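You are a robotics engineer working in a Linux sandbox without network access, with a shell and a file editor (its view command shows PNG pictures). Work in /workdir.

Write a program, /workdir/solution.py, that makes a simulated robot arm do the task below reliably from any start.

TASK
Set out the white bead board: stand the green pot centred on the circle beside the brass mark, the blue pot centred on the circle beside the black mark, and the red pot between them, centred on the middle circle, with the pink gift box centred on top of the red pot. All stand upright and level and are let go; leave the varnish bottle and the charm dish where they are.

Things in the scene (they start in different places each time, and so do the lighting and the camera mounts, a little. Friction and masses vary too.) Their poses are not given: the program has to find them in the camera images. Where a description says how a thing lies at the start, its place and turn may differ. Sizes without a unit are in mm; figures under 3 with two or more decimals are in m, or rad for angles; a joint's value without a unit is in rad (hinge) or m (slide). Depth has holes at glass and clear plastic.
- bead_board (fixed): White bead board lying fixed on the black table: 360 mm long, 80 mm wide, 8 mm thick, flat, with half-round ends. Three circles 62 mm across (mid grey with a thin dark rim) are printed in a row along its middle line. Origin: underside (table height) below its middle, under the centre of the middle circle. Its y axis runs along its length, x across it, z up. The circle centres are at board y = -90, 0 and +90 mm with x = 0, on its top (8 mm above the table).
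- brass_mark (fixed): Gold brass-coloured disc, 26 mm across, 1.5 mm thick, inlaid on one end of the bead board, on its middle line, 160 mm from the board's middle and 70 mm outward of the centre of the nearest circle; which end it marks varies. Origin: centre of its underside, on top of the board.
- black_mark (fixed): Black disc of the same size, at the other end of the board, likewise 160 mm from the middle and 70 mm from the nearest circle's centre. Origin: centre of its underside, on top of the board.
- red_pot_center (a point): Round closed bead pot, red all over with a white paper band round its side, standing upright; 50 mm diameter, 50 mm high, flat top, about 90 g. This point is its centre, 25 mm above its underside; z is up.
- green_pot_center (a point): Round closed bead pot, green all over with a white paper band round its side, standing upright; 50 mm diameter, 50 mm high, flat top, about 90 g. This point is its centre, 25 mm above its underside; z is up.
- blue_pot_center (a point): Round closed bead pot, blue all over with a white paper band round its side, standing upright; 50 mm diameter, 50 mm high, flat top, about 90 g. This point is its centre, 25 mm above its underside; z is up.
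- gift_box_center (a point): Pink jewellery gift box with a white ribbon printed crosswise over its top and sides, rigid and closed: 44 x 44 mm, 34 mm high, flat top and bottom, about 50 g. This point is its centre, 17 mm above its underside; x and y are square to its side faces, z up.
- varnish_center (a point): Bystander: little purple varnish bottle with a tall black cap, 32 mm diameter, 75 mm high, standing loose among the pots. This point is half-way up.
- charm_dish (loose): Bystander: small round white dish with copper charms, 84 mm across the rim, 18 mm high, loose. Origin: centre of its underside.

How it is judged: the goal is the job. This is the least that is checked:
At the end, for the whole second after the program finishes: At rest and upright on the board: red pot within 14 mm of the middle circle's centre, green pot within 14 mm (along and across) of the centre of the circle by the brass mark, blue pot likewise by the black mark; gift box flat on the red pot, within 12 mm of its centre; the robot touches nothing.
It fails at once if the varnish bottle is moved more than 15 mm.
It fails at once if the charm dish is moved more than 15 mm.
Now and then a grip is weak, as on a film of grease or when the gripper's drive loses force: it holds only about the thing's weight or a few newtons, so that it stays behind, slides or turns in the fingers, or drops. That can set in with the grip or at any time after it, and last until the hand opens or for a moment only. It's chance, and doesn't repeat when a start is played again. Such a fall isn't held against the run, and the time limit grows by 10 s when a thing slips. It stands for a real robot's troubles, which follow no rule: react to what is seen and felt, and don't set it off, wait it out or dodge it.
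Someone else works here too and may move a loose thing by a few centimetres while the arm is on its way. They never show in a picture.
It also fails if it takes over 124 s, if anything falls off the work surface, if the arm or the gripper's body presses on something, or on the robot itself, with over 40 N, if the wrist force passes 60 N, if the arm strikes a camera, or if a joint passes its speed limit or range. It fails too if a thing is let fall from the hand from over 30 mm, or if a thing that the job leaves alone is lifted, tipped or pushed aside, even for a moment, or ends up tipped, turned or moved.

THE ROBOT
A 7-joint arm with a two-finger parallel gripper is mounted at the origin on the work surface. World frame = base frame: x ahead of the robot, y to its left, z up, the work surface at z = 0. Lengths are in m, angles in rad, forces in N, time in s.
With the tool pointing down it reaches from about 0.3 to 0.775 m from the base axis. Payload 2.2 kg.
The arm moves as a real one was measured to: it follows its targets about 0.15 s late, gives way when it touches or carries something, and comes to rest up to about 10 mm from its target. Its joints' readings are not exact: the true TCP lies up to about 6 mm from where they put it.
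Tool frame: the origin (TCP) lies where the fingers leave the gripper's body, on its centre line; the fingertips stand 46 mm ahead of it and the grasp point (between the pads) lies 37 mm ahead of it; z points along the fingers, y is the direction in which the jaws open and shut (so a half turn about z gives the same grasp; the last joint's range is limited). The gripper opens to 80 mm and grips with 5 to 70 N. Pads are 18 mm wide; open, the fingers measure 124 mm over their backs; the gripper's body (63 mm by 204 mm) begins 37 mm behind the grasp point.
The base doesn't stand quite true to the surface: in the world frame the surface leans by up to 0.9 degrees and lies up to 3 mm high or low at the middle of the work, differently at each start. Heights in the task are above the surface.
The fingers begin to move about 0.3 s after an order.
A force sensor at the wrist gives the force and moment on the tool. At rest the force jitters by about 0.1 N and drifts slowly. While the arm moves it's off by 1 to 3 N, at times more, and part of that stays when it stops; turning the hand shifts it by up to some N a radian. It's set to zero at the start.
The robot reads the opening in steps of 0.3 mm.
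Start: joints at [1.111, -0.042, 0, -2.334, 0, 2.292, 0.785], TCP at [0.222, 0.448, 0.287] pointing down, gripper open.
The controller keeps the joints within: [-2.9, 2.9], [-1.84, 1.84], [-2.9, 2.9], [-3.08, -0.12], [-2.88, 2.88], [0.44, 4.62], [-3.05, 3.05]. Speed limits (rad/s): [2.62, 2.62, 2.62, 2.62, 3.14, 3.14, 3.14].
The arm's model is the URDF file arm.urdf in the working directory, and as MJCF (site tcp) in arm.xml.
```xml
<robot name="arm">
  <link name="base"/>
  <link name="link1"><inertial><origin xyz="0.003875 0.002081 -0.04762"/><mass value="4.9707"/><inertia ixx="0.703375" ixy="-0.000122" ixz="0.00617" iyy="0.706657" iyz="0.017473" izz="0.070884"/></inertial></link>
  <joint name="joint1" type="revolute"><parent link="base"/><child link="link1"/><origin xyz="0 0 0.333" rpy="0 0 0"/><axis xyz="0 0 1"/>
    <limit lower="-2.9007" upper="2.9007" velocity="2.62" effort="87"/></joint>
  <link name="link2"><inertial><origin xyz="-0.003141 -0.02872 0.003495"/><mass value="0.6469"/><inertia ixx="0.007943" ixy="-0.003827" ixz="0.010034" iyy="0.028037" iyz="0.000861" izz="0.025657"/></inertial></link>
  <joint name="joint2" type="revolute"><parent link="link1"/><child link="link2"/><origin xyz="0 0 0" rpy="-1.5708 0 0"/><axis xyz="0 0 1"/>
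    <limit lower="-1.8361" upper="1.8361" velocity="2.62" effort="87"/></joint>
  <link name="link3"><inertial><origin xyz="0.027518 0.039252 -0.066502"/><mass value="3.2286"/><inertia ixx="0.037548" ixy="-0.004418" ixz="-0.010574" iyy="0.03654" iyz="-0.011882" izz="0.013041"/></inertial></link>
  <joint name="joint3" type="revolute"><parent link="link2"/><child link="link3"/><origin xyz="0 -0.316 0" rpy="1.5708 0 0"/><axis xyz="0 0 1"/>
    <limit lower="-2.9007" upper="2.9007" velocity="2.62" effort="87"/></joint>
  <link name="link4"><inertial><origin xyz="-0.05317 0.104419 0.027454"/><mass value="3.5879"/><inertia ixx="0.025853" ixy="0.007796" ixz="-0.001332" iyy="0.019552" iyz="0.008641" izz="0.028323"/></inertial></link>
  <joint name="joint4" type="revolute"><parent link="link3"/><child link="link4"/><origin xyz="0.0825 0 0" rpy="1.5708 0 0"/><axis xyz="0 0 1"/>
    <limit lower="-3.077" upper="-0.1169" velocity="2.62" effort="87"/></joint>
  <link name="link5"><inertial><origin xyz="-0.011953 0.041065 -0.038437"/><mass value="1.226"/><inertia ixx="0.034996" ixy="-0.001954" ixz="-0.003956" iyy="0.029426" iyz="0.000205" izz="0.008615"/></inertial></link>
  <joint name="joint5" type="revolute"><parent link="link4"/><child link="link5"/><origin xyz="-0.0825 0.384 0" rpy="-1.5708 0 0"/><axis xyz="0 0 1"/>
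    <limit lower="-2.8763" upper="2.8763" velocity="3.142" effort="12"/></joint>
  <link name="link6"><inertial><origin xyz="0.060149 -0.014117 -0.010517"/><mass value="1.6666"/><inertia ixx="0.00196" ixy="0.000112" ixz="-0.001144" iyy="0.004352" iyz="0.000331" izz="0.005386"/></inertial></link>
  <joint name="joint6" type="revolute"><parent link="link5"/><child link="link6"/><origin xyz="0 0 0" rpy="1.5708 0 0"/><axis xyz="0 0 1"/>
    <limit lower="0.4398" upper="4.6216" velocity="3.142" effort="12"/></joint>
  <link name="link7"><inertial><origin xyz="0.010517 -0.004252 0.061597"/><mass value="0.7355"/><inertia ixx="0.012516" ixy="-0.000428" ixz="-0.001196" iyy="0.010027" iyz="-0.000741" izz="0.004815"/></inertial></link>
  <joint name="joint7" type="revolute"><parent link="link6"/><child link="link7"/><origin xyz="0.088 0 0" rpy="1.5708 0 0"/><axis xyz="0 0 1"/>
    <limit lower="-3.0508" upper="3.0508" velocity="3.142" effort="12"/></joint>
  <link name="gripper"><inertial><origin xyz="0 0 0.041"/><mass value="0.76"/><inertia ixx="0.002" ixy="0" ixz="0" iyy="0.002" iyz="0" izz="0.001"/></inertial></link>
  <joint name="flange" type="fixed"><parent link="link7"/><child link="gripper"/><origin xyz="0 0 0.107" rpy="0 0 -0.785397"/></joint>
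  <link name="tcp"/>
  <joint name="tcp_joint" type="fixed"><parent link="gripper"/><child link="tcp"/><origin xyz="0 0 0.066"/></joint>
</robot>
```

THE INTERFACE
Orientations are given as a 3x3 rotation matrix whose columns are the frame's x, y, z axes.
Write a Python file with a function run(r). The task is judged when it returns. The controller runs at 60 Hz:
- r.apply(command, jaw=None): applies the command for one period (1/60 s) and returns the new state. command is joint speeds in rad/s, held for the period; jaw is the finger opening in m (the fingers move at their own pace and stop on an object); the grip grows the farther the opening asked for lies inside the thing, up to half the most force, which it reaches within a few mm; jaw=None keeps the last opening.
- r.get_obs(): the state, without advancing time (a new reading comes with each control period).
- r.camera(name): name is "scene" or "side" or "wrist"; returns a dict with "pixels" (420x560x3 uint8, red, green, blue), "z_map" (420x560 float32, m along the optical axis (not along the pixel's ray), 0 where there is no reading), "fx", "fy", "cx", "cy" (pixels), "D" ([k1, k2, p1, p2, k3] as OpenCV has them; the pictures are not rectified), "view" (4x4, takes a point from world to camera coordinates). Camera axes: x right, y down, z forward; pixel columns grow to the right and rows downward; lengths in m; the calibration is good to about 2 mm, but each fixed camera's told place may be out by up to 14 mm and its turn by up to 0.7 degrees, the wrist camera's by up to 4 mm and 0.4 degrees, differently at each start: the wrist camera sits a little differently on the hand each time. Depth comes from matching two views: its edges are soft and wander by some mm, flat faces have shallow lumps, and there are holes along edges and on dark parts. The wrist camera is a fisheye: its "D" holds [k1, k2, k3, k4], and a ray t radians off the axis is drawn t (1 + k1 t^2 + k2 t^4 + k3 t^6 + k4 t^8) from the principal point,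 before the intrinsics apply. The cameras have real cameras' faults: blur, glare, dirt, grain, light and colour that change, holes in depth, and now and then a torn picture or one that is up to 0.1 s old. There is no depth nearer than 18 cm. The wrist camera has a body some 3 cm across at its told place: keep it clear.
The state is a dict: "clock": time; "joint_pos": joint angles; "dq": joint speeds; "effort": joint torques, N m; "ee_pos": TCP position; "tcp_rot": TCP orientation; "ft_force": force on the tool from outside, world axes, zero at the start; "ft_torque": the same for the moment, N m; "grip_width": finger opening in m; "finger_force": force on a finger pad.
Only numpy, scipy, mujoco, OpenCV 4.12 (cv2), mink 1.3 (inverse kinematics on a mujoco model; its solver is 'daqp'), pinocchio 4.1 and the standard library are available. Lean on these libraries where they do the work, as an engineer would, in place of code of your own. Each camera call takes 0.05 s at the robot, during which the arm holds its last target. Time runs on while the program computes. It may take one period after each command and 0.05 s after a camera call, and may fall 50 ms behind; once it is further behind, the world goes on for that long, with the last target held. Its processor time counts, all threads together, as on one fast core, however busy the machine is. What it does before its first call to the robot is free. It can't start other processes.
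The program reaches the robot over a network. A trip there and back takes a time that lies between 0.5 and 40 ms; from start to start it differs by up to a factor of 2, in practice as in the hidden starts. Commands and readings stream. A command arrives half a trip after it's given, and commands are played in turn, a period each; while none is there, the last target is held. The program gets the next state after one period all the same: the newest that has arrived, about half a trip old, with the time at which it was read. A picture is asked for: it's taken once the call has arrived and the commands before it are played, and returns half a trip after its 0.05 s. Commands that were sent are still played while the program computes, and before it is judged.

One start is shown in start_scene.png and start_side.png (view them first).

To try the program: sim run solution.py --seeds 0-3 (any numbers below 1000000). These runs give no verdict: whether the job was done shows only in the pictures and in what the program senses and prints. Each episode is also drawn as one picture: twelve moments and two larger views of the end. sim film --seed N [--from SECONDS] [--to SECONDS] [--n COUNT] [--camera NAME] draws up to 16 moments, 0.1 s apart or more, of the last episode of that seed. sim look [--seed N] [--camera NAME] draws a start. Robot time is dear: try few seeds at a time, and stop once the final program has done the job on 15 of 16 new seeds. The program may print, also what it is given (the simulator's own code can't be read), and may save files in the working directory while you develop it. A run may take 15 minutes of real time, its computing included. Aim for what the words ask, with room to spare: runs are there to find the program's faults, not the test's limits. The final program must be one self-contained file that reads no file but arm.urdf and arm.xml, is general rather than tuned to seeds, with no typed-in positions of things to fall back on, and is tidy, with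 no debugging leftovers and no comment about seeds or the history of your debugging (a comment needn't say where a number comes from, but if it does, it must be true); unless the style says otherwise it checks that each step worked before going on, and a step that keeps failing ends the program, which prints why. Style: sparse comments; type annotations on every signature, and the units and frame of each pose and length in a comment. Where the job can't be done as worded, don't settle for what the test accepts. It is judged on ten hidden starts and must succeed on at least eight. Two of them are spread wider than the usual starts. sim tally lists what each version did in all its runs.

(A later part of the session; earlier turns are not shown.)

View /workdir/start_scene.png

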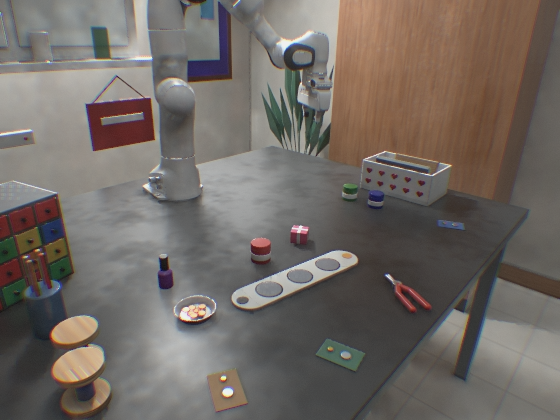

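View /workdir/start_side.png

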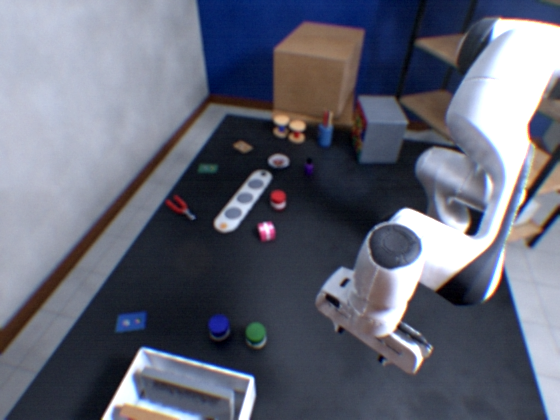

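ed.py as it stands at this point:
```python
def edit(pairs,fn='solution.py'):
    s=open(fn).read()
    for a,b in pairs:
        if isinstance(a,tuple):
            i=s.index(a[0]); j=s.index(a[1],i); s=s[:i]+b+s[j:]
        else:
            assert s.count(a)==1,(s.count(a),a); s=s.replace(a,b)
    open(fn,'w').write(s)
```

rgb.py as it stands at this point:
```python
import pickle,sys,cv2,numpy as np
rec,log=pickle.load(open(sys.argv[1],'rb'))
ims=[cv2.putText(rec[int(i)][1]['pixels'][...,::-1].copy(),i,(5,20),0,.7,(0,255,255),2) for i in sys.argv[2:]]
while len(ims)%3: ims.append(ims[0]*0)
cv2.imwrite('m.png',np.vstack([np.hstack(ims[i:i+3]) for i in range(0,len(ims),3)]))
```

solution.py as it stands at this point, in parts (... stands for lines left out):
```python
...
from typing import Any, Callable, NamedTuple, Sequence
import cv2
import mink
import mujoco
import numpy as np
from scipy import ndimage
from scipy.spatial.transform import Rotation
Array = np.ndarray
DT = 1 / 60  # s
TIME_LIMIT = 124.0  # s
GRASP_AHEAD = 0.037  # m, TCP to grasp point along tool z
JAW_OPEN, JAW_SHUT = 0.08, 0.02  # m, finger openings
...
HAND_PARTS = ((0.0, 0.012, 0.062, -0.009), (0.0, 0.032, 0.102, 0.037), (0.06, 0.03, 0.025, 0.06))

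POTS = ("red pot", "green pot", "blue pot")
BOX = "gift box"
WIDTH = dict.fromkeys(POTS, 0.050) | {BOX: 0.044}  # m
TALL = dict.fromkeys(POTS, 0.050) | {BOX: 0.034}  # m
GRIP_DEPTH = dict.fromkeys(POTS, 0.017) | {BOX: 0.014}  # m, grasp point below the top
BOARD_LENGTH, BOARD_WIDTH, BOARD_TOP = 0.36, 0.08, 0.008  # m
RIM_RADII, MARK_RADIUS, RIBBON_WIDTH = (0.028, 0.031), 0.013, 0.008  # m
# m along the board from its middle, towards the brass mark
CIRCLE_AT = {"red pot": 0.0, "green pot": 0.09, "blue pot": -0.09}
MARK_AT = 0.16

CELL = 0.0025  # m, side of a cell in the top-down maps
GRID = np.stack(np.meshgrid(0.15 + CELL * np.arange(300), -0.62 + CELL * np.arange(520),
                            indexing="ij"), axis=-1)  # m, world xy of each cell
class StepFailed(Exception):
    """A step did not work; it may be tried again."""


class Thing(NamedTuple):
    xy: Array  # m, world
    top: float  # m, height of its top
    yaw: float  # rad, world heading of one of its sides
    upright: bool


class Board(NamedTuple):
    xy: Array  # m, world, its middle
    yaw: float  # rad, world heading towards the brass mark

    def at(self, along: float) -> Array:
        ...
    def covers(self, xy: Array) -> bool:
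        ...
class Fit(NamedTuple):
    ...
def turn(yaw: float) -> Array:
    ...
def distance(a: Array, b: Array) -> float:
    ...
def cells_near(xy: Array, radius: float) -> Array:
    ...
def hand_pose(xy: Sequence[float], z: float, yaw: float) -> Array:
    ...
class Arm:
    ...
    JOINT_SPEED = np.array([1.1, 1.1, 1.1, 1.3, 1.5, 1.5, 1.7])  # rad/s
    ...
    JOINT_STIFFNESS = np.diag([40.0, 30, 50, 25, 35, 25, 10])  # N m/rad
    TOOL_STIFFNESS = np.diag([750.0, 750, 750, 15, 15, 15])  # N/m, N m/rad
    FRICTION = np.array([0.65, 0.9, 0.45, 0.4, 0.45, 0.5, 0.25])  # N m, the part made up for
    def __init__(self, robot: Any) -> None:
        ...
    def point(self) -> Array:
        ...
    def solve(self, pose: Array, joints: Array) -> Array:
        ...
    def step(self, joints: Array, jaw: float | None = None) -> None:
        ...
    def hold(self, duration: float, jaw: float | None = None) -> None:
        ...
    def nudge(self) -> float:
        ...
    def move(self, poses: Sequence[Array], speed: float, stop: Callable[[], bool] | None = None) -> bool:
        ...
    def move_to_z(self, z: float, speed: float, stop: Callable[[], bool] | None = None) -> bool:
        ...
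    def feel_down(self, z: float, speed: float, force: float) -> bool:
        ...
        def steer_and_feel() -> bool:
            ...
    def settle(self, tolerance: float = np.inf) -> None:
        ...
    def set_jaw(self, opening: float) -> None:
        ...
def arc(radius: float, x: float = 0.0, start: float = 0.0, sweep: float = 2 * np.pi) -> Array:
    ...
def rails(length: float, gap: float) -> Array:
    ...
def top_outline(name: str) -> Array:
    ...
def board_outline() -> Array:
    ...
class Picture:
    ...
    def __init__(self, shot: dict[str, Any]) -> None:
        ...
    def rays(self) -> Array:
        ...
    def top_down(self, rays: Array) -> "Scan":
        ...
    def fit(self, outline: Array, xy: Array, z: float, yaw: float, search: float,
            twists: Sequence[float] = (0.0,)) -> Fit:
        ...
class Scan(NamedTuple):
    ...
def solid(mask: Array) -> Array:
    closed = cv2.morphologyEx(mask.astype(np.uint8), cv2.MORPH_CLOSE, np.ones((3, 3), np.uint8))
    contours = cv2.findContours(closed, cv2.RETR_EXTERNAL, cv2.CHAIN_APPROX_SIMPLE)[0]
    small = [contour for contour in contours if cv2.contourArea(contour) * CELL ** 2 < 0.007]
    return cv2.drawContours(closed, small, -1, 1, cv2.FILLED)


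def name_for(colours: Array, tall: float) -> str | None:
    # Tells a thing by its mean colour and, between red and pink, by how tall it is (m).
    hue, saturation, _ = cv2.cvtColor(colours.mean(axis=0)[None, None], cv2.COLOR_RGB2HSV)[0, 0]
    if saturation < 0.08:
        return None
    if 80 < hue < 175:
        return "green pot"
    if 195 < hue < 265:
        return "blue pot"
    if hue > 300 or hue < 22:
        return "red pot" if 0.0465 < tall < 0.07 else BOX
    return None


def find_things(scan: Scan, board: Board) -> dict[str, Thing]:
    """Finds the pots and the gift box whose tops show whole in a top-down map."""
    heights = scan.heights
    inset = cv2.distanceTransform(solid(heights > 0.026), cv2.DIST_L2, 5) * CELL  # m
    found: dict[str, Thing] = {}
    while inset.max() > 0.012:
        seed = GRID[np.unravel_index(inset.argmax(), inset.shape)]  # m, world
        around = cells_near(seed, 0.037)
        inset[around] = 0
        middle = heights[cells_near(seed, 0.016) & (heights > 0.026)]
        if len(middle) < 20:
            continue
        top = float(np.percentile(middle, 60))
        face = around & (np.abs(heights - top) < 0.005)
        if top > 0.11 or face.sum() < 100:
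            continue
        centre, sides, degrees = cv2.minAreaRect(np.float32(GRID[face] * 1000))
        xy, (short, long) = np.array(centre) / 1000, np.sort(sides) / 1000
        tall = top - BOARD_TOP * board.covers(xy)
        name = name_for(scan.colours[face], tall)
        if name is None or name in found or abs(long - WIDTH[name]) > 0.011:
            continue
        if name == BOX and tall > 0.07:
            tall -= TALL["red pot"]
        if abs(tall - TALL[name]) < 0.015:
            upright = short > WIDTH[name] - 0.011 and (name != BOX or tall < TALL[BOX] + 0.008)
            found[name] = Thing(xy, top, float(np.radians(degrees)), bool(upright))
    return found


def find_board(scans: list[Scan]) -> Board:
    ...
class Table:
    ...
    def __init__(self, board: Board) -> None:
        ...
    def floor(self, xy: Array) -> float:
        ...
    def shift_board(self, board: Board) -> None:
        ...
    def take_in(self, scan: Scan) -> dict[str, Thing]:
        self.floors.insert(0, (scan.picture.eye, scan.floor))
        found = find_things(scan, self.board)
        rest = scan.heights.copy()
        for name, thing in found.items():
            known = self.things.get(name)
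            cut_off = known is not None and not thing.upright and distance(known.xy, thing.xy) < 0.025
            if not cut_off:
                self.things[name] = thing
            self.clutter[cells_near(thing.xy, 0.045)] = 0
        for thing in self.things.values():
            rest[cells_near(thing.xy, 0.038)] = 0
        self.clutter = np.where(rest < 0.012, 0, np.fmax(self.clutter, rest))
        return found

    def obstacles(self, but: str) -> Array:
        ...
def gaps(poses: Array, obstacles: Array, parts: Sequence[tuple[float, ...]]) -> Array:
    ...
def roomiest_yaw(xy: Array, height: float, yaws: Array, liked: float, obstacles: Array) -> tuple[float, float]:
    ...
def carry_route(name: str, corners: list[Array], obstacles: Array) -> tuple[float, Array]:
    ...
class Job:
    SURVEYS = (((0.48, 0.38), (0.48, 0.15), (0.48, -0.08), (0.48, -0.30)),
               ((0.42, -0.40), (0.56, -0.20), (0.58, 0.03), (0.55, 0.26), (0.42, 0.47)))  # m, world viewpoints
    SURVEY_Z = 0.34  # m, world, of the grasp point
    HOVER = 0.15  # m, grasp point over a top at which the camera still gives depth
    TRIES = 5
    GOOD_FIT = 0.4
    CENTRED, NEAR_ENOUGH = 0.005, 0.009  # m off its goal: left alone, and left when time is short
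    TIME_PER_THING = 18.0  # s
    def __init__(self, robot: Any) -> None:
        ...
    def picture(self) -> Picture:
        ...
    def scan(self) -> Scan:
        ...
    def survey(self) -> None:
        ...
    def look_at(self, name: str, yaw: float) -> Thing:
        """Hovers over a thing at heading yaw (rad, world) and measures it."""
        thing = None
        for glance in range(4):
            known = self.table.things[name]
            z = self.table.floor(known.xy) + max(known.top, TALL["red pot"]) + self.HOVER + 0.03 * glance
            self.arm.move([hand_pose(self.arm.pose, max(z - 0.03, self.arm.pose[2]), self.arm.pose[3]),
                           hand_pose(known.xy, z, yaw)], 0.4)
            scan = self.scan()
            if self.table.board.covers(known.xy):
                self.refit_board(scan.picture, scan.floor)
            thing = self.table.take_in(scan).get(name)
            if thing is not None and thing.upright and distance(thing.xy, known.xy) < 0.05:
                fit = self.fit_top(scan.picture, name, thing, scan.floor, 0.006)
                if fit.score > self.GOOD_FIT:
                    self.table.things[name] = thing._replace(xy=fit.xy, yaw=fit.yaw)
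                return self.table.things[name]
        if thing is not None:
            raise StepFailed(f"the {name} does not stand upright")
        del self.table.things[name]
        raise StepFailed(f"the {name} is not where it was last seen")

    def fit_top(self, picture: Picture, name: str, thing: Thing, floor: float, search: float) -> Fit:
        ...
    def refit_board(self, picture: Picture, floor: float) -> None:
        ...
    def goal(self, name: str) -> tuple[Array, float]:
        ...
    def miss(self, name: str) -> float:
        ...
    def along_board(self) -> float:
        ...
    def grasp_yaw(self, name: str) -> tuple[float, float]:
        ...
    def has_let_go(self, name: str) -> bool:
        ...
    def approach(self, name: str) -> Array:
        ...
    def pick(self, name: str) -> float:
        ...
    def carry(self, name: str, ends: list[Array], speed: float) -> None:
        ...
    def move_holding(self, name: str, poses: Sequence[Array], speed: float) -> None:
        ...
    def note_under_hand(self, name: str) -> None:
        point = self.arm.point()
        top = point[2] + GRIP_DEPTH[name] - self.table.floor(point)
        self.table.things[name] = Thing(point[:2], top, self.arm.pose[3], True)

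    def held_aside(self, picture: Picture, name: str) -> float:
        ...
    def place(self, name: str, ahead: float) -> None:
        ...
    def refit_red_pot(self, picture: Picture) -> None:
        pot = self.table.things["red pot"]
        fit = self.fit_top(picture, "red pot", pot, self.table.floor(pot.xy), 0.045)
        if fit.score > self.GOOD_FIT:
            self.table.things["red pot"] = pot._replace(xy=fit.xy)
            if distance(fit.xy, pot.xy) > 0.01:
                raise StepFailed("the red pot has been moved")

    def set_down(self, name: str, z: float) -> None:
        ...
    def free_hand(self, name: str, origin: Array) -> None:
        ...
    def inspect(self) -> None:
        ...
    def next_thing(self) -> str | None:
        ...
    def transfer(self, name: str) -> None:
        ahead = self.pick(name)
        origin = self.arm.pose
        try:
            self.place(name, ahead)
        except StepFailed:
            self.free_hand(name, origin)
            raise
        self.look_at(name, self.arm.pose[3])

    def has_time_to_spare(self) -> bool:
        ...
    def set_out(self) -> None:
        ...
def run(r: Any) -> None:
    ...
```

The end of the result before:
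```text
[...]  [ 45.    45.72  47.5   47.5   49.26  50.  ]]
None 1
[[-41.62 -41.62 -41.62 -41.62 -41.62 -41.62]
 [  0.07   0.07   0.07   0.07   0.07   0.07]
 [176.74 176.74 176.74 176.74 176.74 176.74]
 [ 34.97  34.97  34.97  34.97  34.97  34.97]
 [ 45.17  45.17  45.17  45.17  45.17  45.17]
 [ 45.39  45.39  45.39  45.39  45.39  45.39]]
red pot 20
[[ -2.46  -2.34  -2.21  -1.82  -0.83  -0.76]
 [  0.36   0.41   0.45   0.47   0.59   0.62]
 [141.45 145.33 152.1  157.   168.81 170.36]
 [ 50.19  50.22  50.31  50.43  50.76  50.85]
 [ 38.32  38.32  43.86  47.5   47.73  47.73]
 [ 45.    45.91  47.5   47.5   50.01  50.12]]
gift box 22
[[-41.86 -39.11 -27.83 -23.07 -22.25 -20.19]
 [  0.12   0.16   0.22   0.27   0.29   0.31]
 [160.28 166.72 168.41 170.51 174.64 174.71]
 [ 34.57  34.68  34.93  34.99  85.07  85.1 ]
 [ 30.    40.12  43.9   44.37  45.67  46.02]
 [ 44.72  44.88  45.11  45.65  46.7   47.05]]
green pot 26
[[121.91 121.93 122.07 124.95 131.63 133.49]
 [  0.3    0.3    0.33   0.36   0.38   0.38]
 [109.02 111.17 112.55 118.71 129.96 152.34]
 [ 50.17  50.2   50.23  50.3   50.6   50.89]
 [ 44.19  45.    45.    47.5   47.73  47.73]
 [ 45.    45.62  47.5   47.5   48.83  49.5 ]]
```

```bash
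cd /workdir; python3 - <<'E'
from ed import edit
edit([
("0.013, 0.008  # m","0.013, 0.009  # m"),
(("def name_for(","def find_things"),'''def name_for(colours: Array, tall: float) -> str | None:
    """Tells a thing by how tall it is (m) and by its most vivid colours, which glare has spared."""
    if abs(tall - TALL[BOX]) < 0.005:
        return BOX
    chroma = np.ptp(colours, axis=1)
    vivid = colours[chroma >= np.percentile(chroma, 65)].mean(axis=0)
    hue, saturation, _ = cv2.cvtColor(vivid[None, None], cv2.COLOR_RGB2HSV)[0, 0]
    if saturation < 0.06:
        return None
    if 75 < hue < 180:
        return "green pot"
    if 195 < hue < 275:
        return "blue pot"
    if 300 < hue < 347 and tall < 0.048:
        return BOX
    return "red pot" if hue > 300 or hue < 25 else None


'''),
(("        name = name_for(scan","    return found"),'''        if board.covers(xy) and tall > 0.075:
            tall -= TALL["red pot"]
        name = name_for(scan.colours[around & (heights > top - 0.025)], tall)
        if name is None or name in found or abs(long - WIDTH[name]) > 0.011 or abs(tall - TALL[name]) > 0.015:
            continue
        upright = short > WIDTH[name] - 0.012 and (name != BOX or tall < TALL[BOX] + 0.008)
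        found[name] = Thing(xy, top, float(np.radians(degrees)), upright, short > WIDTH[name] - 0.006)
'''),
("    upright: bool\n","    upright: bool = True\n    whole: bool = True  # all of its top was seen\n"),
("self.arm.pose[3], True)","self.arm.pose[3])"),
("gift box whose tops show whole in a top-down map","gift box by their flat tops"),
('''            cut_off = known is not None and not thing.upright and distance(known.xy, thing.xy) < 0.025
            if not cut_off:
''','''            if thing.whole or known is None or distance(known.xy, thing.xy) > 0.02:
'''),
('''                if fit.score > self.GOOD_FIT:
                    self.table.things[name] = thing._replace(xy=fit.xy, yaw=fit.yaw)
                return self.table.things[name]''','''                if fit.score > self.GOOD_FIT:
                    thing = thing._replace(xy=fit.xy, yaw=fit.yaw)
                self.table.things[name] = thing
                return thing'''),
])
E
cat > go.sh <<'E'
cat solution.py devtail.py > dev.py; sim run dev.py --seeds $1 | tee last.out
python3 - <<'P'
import re,os
for s,f in re.findall(r'seed (\d+): .*?(data/r_\d+)',open('last.out').read(),re.S):
    for e in('.txt','.pkl'): os.replace(f+e,f'data/s{s}{e}')
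P
E
bash go.sh 10-13; grep MISS data/s1?.txt
```

```text
seed 10: ran (66.54 s, 1.06 s of it while the program computed)
  peaks (forces smoothed over 0.04 s; joint_speed as a share of its limit): {'wrist_N': 24.5, 'joint_speed': 0.46}
  printed:
    At 16 s, the green pot slipped out of the fingers
    At 18 s, there is no room for the hand at the green pot
    At 43 s, the fingers did not close squarely on the green pot
    At 55 s, the fingers did not close squarely on the green pot
    At 65 s, the fingers did not close squarely on the green pot
    Stopped: the green pot is not in place after 5 tries
    data/r_15845926 peak 34.9 at 15.0
seed 11: ran (40.78 s, 1.07 s of it while the program computed)
  peaks (forces smoothed over 0.04 s; joint_speed as a share of its limit): {'wrist_N': 5.17, 'joint_speed': 0.46}
  printed:
    At 35 s, there is no room for the hand at the green pot
    At 36 s, there is no room for the hand at the green pot
    At 37 s, there is no room for the hand at the green pot
    At 38 s, there is no room for the hand at the green pot
    At 39 s, there is no room for the hand at the green pot
    Stopped: the green pot is not in place after 5 tries
    data/r_15825653 peak 19.6 at 30.1
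seed 12: ran (64.7 s, 1.27 s of it while the program computed)
  peaks (forces smoothed over 0.04 s; joint_speed as a share of its limit): {'wrist_N': 4.09, 'joint_speed': 0.49}
  printed:
    Done, mm off centre: red pot 2.1, green pot 3.5, blue pot 3.0, gift box 1.8
    data/r_15839597 peak 11.2 at 31.3
seed 13: ran (62.8 s, 1.35 s of it while the program computed)
  peaks (forces smoothed over 0.04 s; joint_speed as a share of its limit): {'wrist_N': 5.55, 'joint_speed': 0.46}; upsets: ['red_pot was moved 32 mm at 7.6 s']
  printed:
    Done, mm off centre: red pot 5.0, green pot 2.9, blue pot 2.0, gift box 2.1
    data/r_15840565 peak 16.7 at 16.7
seed 10 drawn, picture: /workdir/pics/film_9_10.png
seed 11 drawn, picture: /workdir/pics/film_9_11.png
seed 12 drawn, picture: /workdir/pics/film_9_12.png
seed 13 drawn, picture: /workdir/pics/film_9_13.png
4 run
data/s10.txt:32.1 #13 transfer red pot MISS 2.7 [0.8 2.5]
data/s11.txt:20.3 #8 transfer blue pot MISS 3.2 [-1.1 -3.1]
data/s11.txt:33.1 #12 transfer red pot MISS 2.9 [2.5 1.6]
data/s12.txt:19.9 #8 transfer green pot MISS 3.4 [2.  2.7]
data/s12.txt:34.3 #12 transfer red pot MISS 2.7 [-0.1  2.7]
data/s12.txt:48.5 #16 transfer blue pot MISS 1.6 [-0.6  1.5]
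data/s12.txt:62.0 #20 transfer gift box MISS 3.0 [-1.3  2.7]
data/s13.txt:19.7 #8 transfer blue pot MISS 3.3 [-2.5 -2.1]
data/s13.txt:32.3 #12 transfer green pot MISS 3.5 [1.8 3. ]
data/s13.txt:46.3 #16 transfer red pot MISS 2.8 [-0.1  2.8]
data/s13.txt:60.0 #20 transfer gift box MISS 2.2 [1.5 1.6]
```

```bash
cd /workdir; cat data/s10.txt; tail -3 data/s11.txt; cat data/s12.txt; head -8 data/s13.txt; python3 rgb.py data/s11.pkl 1 13 14; cp m.png m2.png;  python3 rgb.py data/s10.pkl 5 6 7 8 9 14 15 16 17; python3 -c "
import cv2,numpy as np;cv2.imwrite('m.png',np.vstack([cv2.imread('m.png'),cv2.imread('m2.png')]))
import pickle
np.set_printoptions(precision=2,suppress=True,linewidth=200)
L=pickle.load(open('data/s10.pkl','rb'))[1]*[1,1e3,1e3,1e3,1,1,1,1e3,1]
print(L[(L[:,0]>12)&(L[:,0]<16.6)][::6])"; sim film --seed 10 --from 12.5 --to 16.5 --n 12
```

View /workdir/m.png

```text
8.0 #5 fit_top green pot sc 0.72 xy [ 431.9 -278.8] d [0.7 0. ] top 50.6 floor -1.3
9.4 #6 fit_top green pot sc 0.65 xy [ 429.9 -278.1] d [-2.1  0.7] top 50.6 floor -1.3
12.0 #6 pick ahead 0.3 yaw 79 room 28 w 49.2
14.1 #6 move_holding zmax 64 err [-0.5  0.9 -1.3]
14.1 #7 held_aside 4.2
14.1 #7 refit_board sc 0.38 d [-5.1 -0.4] 0.0
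18.4 #9 fit_top green pot sc 0.36 xy [624.4 -89.1] d [5.6 2.1] top 57.3 floor -2.0
20.4 #10 fit_top red pot sc 0.86 xy [573.9 297.6] d [-0.5 -0.5] top 50.6 floor 1.4
21.8 #11 fit_top red pot sc 0.81 xy [572.4 298.1] d [-1.5  0.5] top 50.6 floor 1.4
24.4 #11 pick ahead -0.8 yaw 79 room 28 w 49.2
26.5 #11 move_holding zmax 66 err [ 0.2 -1.5 -2.8]
26.5 #12 held_aside -2.1
26.5 #12 refit_board sc 0.39 d [3.7 4.2] 1.0
27.8 #12 move_holding zmax 63 err [-0.1 -0.7 -1.8]
32.1 #13 refit_board sc 0.72 d [ 1.6 -3.1] -0.5
32.1 #13 fit_top red pot sc 0.84 xy [596.9  26.2] d [0.7 0. ] top 58.7 floor -1.0
32.1 #13 transfer red pot MISS 2.7 [0.8 2.5]
34.6 #15 fit_top green pot sc 0.36 xy [624.6 -89.7] d [5.8 4.7] top 56.6 floor -2.0
36.1 #16 fit_top green pot sc 0.37 xy [623.3 -84.5] d [4.5 9.9] top 56.6 floor -1.9
38.5 #18 fit_top green pot sc 0.38 xy [623.1 -89.9] d [5.6 4. ] top 56.5 floor -2.0
39.9 #19 fit_top green pot sc 0.38 xy [623.3 -84.3] d [5.9 9.7] top 56.5 floor -1.9
45.6 #21 fit_top green pot sc 0.34 xy [623.5 -89.6] d [6.4 3.8] top 57.2 floor -2.0
47.0 #22 fit_top green pot sc 0.35 xy [623.7 -84.7] d [6.6 8.8] top 57.2 floor -1.9
50.5 #25 fit_top green pot sc 0.35 xy [618.4 -90.5] d [1.  2.7] top 57.3 floor -2.0
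52.1 #26 fit_top green pot sc 0.34 xy [623.4 -84. ] d [6.  9.2] top 57.3 floor -1.9
57.8 #28 fit_top green pot sc 0.33 xy [618.3 -89.6] d [1.6 4.7] top 57.3 floor -2.0
59.3 #29 fit_top green pot sc 0.36 xy [622.  -84.6] d [5.3 9.7] top 57.3 floor -1.9
60.6 #30 fit_top green pot sc 0.36 xy [623.6 -89.3] d [5.9 4.5] top 56.3 floor -1.8
61.9 #31 fit_top green pot sc 0.39 xy [623.1 -84.9] d [5.4 8.9] top 56.3 floor -1.9
37.2 #15 fit_top green pot sc 0.77 xy [516.8 438.8] d [-0.7  0. ] top 50.8 floor -5.6
38.3 #16 fit_top green pot sc 0.77 xy [516.8 438.8] d [-0.7  0. ] top 50.7 floor -5.6
39.3 #17 fit_top green pot sc 0.76 xy [516.7 438.8] d [-2.1  0. ] top 50.7 floor -5.6
8.0 #5 fit_top green pot sc 0.70 xy [ 551.2 -356.7] d [0.  2.1] top 50.4 floor 7.5
9.4 #6 fit_top green pot sc 0.71 xy [ 553.4 -362.9] d [ 2.1 -6.3] top 50.4 floor 7.5
12.1 #6 pick ahead 0.4 yaw 74 room 28 w 49.2
14.4 #6 move_holding zmax 73 err [-0.5  1.9 -1.3]
14.4 #7 held_aside -0.0
14.4 #7 refit_board sc 0.34 d [ 5.1 -3.1] 1.5
15.7 #7 move_holding zmax 71 err [-0.7  0.9 -2. ]
19.9 #8 refit_board sc 0.54 d [-2.7  1.1] -1.5
19.9 #8 fit_top green pot sc 0.70 xy [644.5 -76.2] d [0.7 0. ] top 58.4 floor 6.4
19.9 #8 transfer green pot MISS 3.4 [2.  2.7]
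22.2 #9 fit_top red pot sc 0.84 xy [617.8 365.1] d [0.3 0.6] top 50.6 floor 3.6
23.5 #10 fit_top red pot sc 0.81 xy [621.8 362. ] d [ 4.  -3.1] top 50.6 floor 3.6
26.2 #10 pick ahead -0.1 yaw 79 room 28 w 49.2
28.6 #10 move_holding zmax 71 err [ 0.2 -1.7 -2.9]
28.6 #11 held_aside 1.4
28.6 #11 refit_board sc 0.36 d [ 4.8 -0.9] 1.5
30.0 #11 move_holding zmax 71 err [-0.5 -0.1 -1.5]
34.3 #12 refit_board sc 0.70 d [-4.1  0.7] -1.5
34.3 #12 fit_top red pot sc 0.78 xy [659.4  11.9] d [0.7 0.7] top 58.5 floor 5.9
34.3 #12 transfer red pot MISS 2.7 [-0.1  2.7]
36.4 #13 fit_top blue pot sc 0.85 xy [398.5 295.8] d [0. 0.] top 50.5 floor 1.4
37.8 #14 fit_top blue pot sc 0.82 xy [401.  294.5] d [ 2.5 -1.3] top 50.5 floor 1.4
40.5 #14 pick ahead -0.5 yaw 79 room 28 w 49.2
42.8 #14 move_holding zmax 71 err [-0.7 -1.7 -0.7]
42.8 #15 held_aside 1.4
42.8 #15 refit_board sc 0.33 d [ 7.6 -1.4] 1.5
44.1 #15 move_holding zmax 71 err [-0.8 -0.9 -1.5]
48.5 #16 refit_board sc 0.64 d [-6.1  1.7] -1.5
48.5 #16 fit_top blue pot sc 0.79 xy [676.7  99.5] d [ 0.5 -0.5] top 58.5 floor 5.6
48.5 #16 transfer blue pot MISS 1.6 [-0.6  1.5]
50.4 #17 fit_top gift box sc 0.62 xy [441.2 -95.5] d [0.  0.7] top 35.0 floor 4.1
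51.9 #18 fit_top gift box sc 0.62 xy [444.8 -96.9] d [ 3.5 -1.4] top 35.0 floor 4.1
54.5 #18 pick ahead 0.4 yaw 90 room 28 w 43.9
56.2 #18 move_holding zmax 96 err [-0.1  1.3 -2.5]
56.2 #19 held_aside 0.0
56.2 #19 fit_top red pot sc 0.77 xy [661.6  11.5] d [ 0.7 -0.7] top 58.5 floor 6.4
57.6 #19 move_holding zmax 106 err [-0.3  0.4 -1.6]
62.0 #20 refit_board sc 0.68 d [-1.4  0.3] 0.0
62.0 #20 fit_top gift box sc 0.57 xy [658.9  14.4] d [-0.5  0.8] top 92.8 floor 5.9
62.0 #20 transfer gift box MISS 3.0 [-1.3  2.7]
63.2 #21 refit_board sc 0.64 d [-1.4  0.3] 0.0
8.1 #5 fit_top blue pot sc 0.86 xy [ 566.6 -269.7] d [-0.9  0.3] top 50.7 floor 0.4
9.5 #6 fit_top blue pot sc 0.85 xy [ 565.3 -270.3] d [-1.3 -0.6] top 50.7 floor 0.4
12.2 #6 pick ahead -0.2 yaw 82 room 28 w 49.2
14.0 #6 move_holding zmax 65 err [-1.6  1.6 -1.3]
14.0 #7 held_aside 2.1
14.0 #7 refit_board sc 0.38 d [-4. -3.] 0.0
15.4 #7 move_holding zmax 65 err [ 0.1  1.3 -2.8]
19.7 #8 refit_board sc 0.53 d [2.5 2.5] 0.5
[[  12.01  431.11 -278.6    69.34   -0.22    0.07    0.13   49.2    35.  ]
 [  12.11  431.11 -278.6    69.33   -0.34   -0.02    0.05   49.2    35.  ]
 [  12.21  431.11 -278.6    69.33   -0.25   -0.18   -0.13   49.7     6.45]
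 [  12.31  431.17 -278.64   69.37   -0.53   -0.24   -0.59   49.7     3.66]
 [  12.41  431.98 -279.12   71.15   -0.94   -0.13   -0.95   49.7     3.63]
 [  12.51  435.86 -279.1    79.32   -2.02   -2.09   -1.     49.7     3.63]
 [  12.61  444.83 -272.22   91.99   -2.51   -1.85   -0.33   48.94   35.25]
 [  12.71  460.84 -255.91  100.08    0.01   -1.11    0.35   48.44   35.  ]
 [  12.81  479.06 -234.3   103.19    1.24    0.12   -0.37   48.44   34.99]
 [  12.91  497.12 -214.39  104.49    1.74   -0.07    0.69   48.44   34.99]
 [  13.01  515.05 -197.76  104.62    0.7     0.71   -1.39   48.44   34.99]
 [  13.11  533.13 -182.75  104.32   -0.36   -0.5    -0.7    48.44   34.99]
 [  13.21  551.59 -167.46  104.12   -1.12    0.08   -0.68   48.44   34.99]
 [  13.31  570.28 -151.41  104.21   -0.16   -0.17   -0.26   48.44   34.99]
 [  13.41  588.94 -135.09  104.49   -0.33   -0.4    -0.11   48.44   34.99]
 [  13.51  607.37 -118.96  104.76   -0.23   -0.15   -0.42   48.44   34.99]
 [  13.61  624.36 -104.04  104.61    0.71   -0.29   -0.64   48.44   34.99]
 [  13.71  636.24  -94.2   103.15    0.76    1.19   -0.59   48.44   34.99]
 [  13.81  641.12  -92.61  100.76    0.3     0.25   -1.04   48.44   34.99]
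 [  13.91  641.83  -95.8    99.22    0.42   -0.29   -0.76   48.44   34.99]
 [  14.01  641.77  -97.81   99.24   -0.32   -0.53   -0.9    48.44   34.99]
 [  14.25  642.04  -97.91   99.62    0.03   -0.05   -0.84   48.44   34.99]
 [  14.35  642.02  -97.9    99.61   -0.19    0.09   -0.91   48.44   34.99]
 [  14.45  641.98  -97.88   99.57   -0.1    -0.11   -0.66   48.44   34.99]
 [  14.55  640.07  -97.11   98.1     0.13   -0.74   -0.77   48.44   34.99]
 [  14.65  636.25  -94.24   96.54    8.22   -3.53   -1.96   48.44   34.92]
 [  14.75  633.57  -91.11   97.38   15.5    -6.62   -4.4    48.44   34.9 ]
 [  14.85  629.76  -87.91   99.05   20.8    -8.04   -3.05   48.44   35.14]
 [  14.95  623.79  -83.14  102.9    22.91   -7.75    2.21   47.94   36.08]
 [  15.05  610.49  -74.35  109.64    6.82    0.33   13.27   29.37    4.01]
 [  15.15  585.78  -64.48  106.81   -0.6     0.07    0.94   21.08    0.  ]
 [  15.25  575.28  -61.46  104.96   -0.36    1.49    5.07   20.08    2.39]
 [  15.35  573.49  -62.58  105.33    0.65    0.5     6.51   20.08    3.18]
 [  15.45  573.39  -63.46  105.32    0.9     0.4     6.73   20.08    3.29]
 [  15.55  573.4   -63.51  105.37    1.14    0.42    5.87   20.08    3.06]
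 [  15.65  573.35  -63.52  106.18    0.78    0.17    1.68   20.08    0.99]
 [  15.75  572.71  -63.74  109.62   -0.36   -0.74   -0.64   20.08    0.  ]
 [  15.85  573.29  -64.07  118.58    0.74   -0.22   -0.31   20.08    0.  ]
 [  15.95  573.82  -64.15  127.81    0.34    0.02    1.13   20.08    0.  ]
 [  16.05  573.    -64.06  131.15    0.24   -0.12    0.88   20.08    0.  ]
 [  16.15  571.55  -63.9   130.14    0.15   -0.29   -0.41   20.08    0.  ]
 [  16.25  571.34  -63.87  130.33    0.08   -0.27   -0.86   22.09    0.  ]
 [  16.35  572.73  -64.03  137.42   -0.76   -0.63   -2.24   30.87    0.  ]
 [  16.45  577.34  -64.55  159.7     0.39    0.04   -1.84   40.66    0.  ]
 [  16.55  583.62  -65.66  197.03    0.64    0.86    0.76   50.7     0.  ]]
picture: /workdir/pics/part_0_10.png
```

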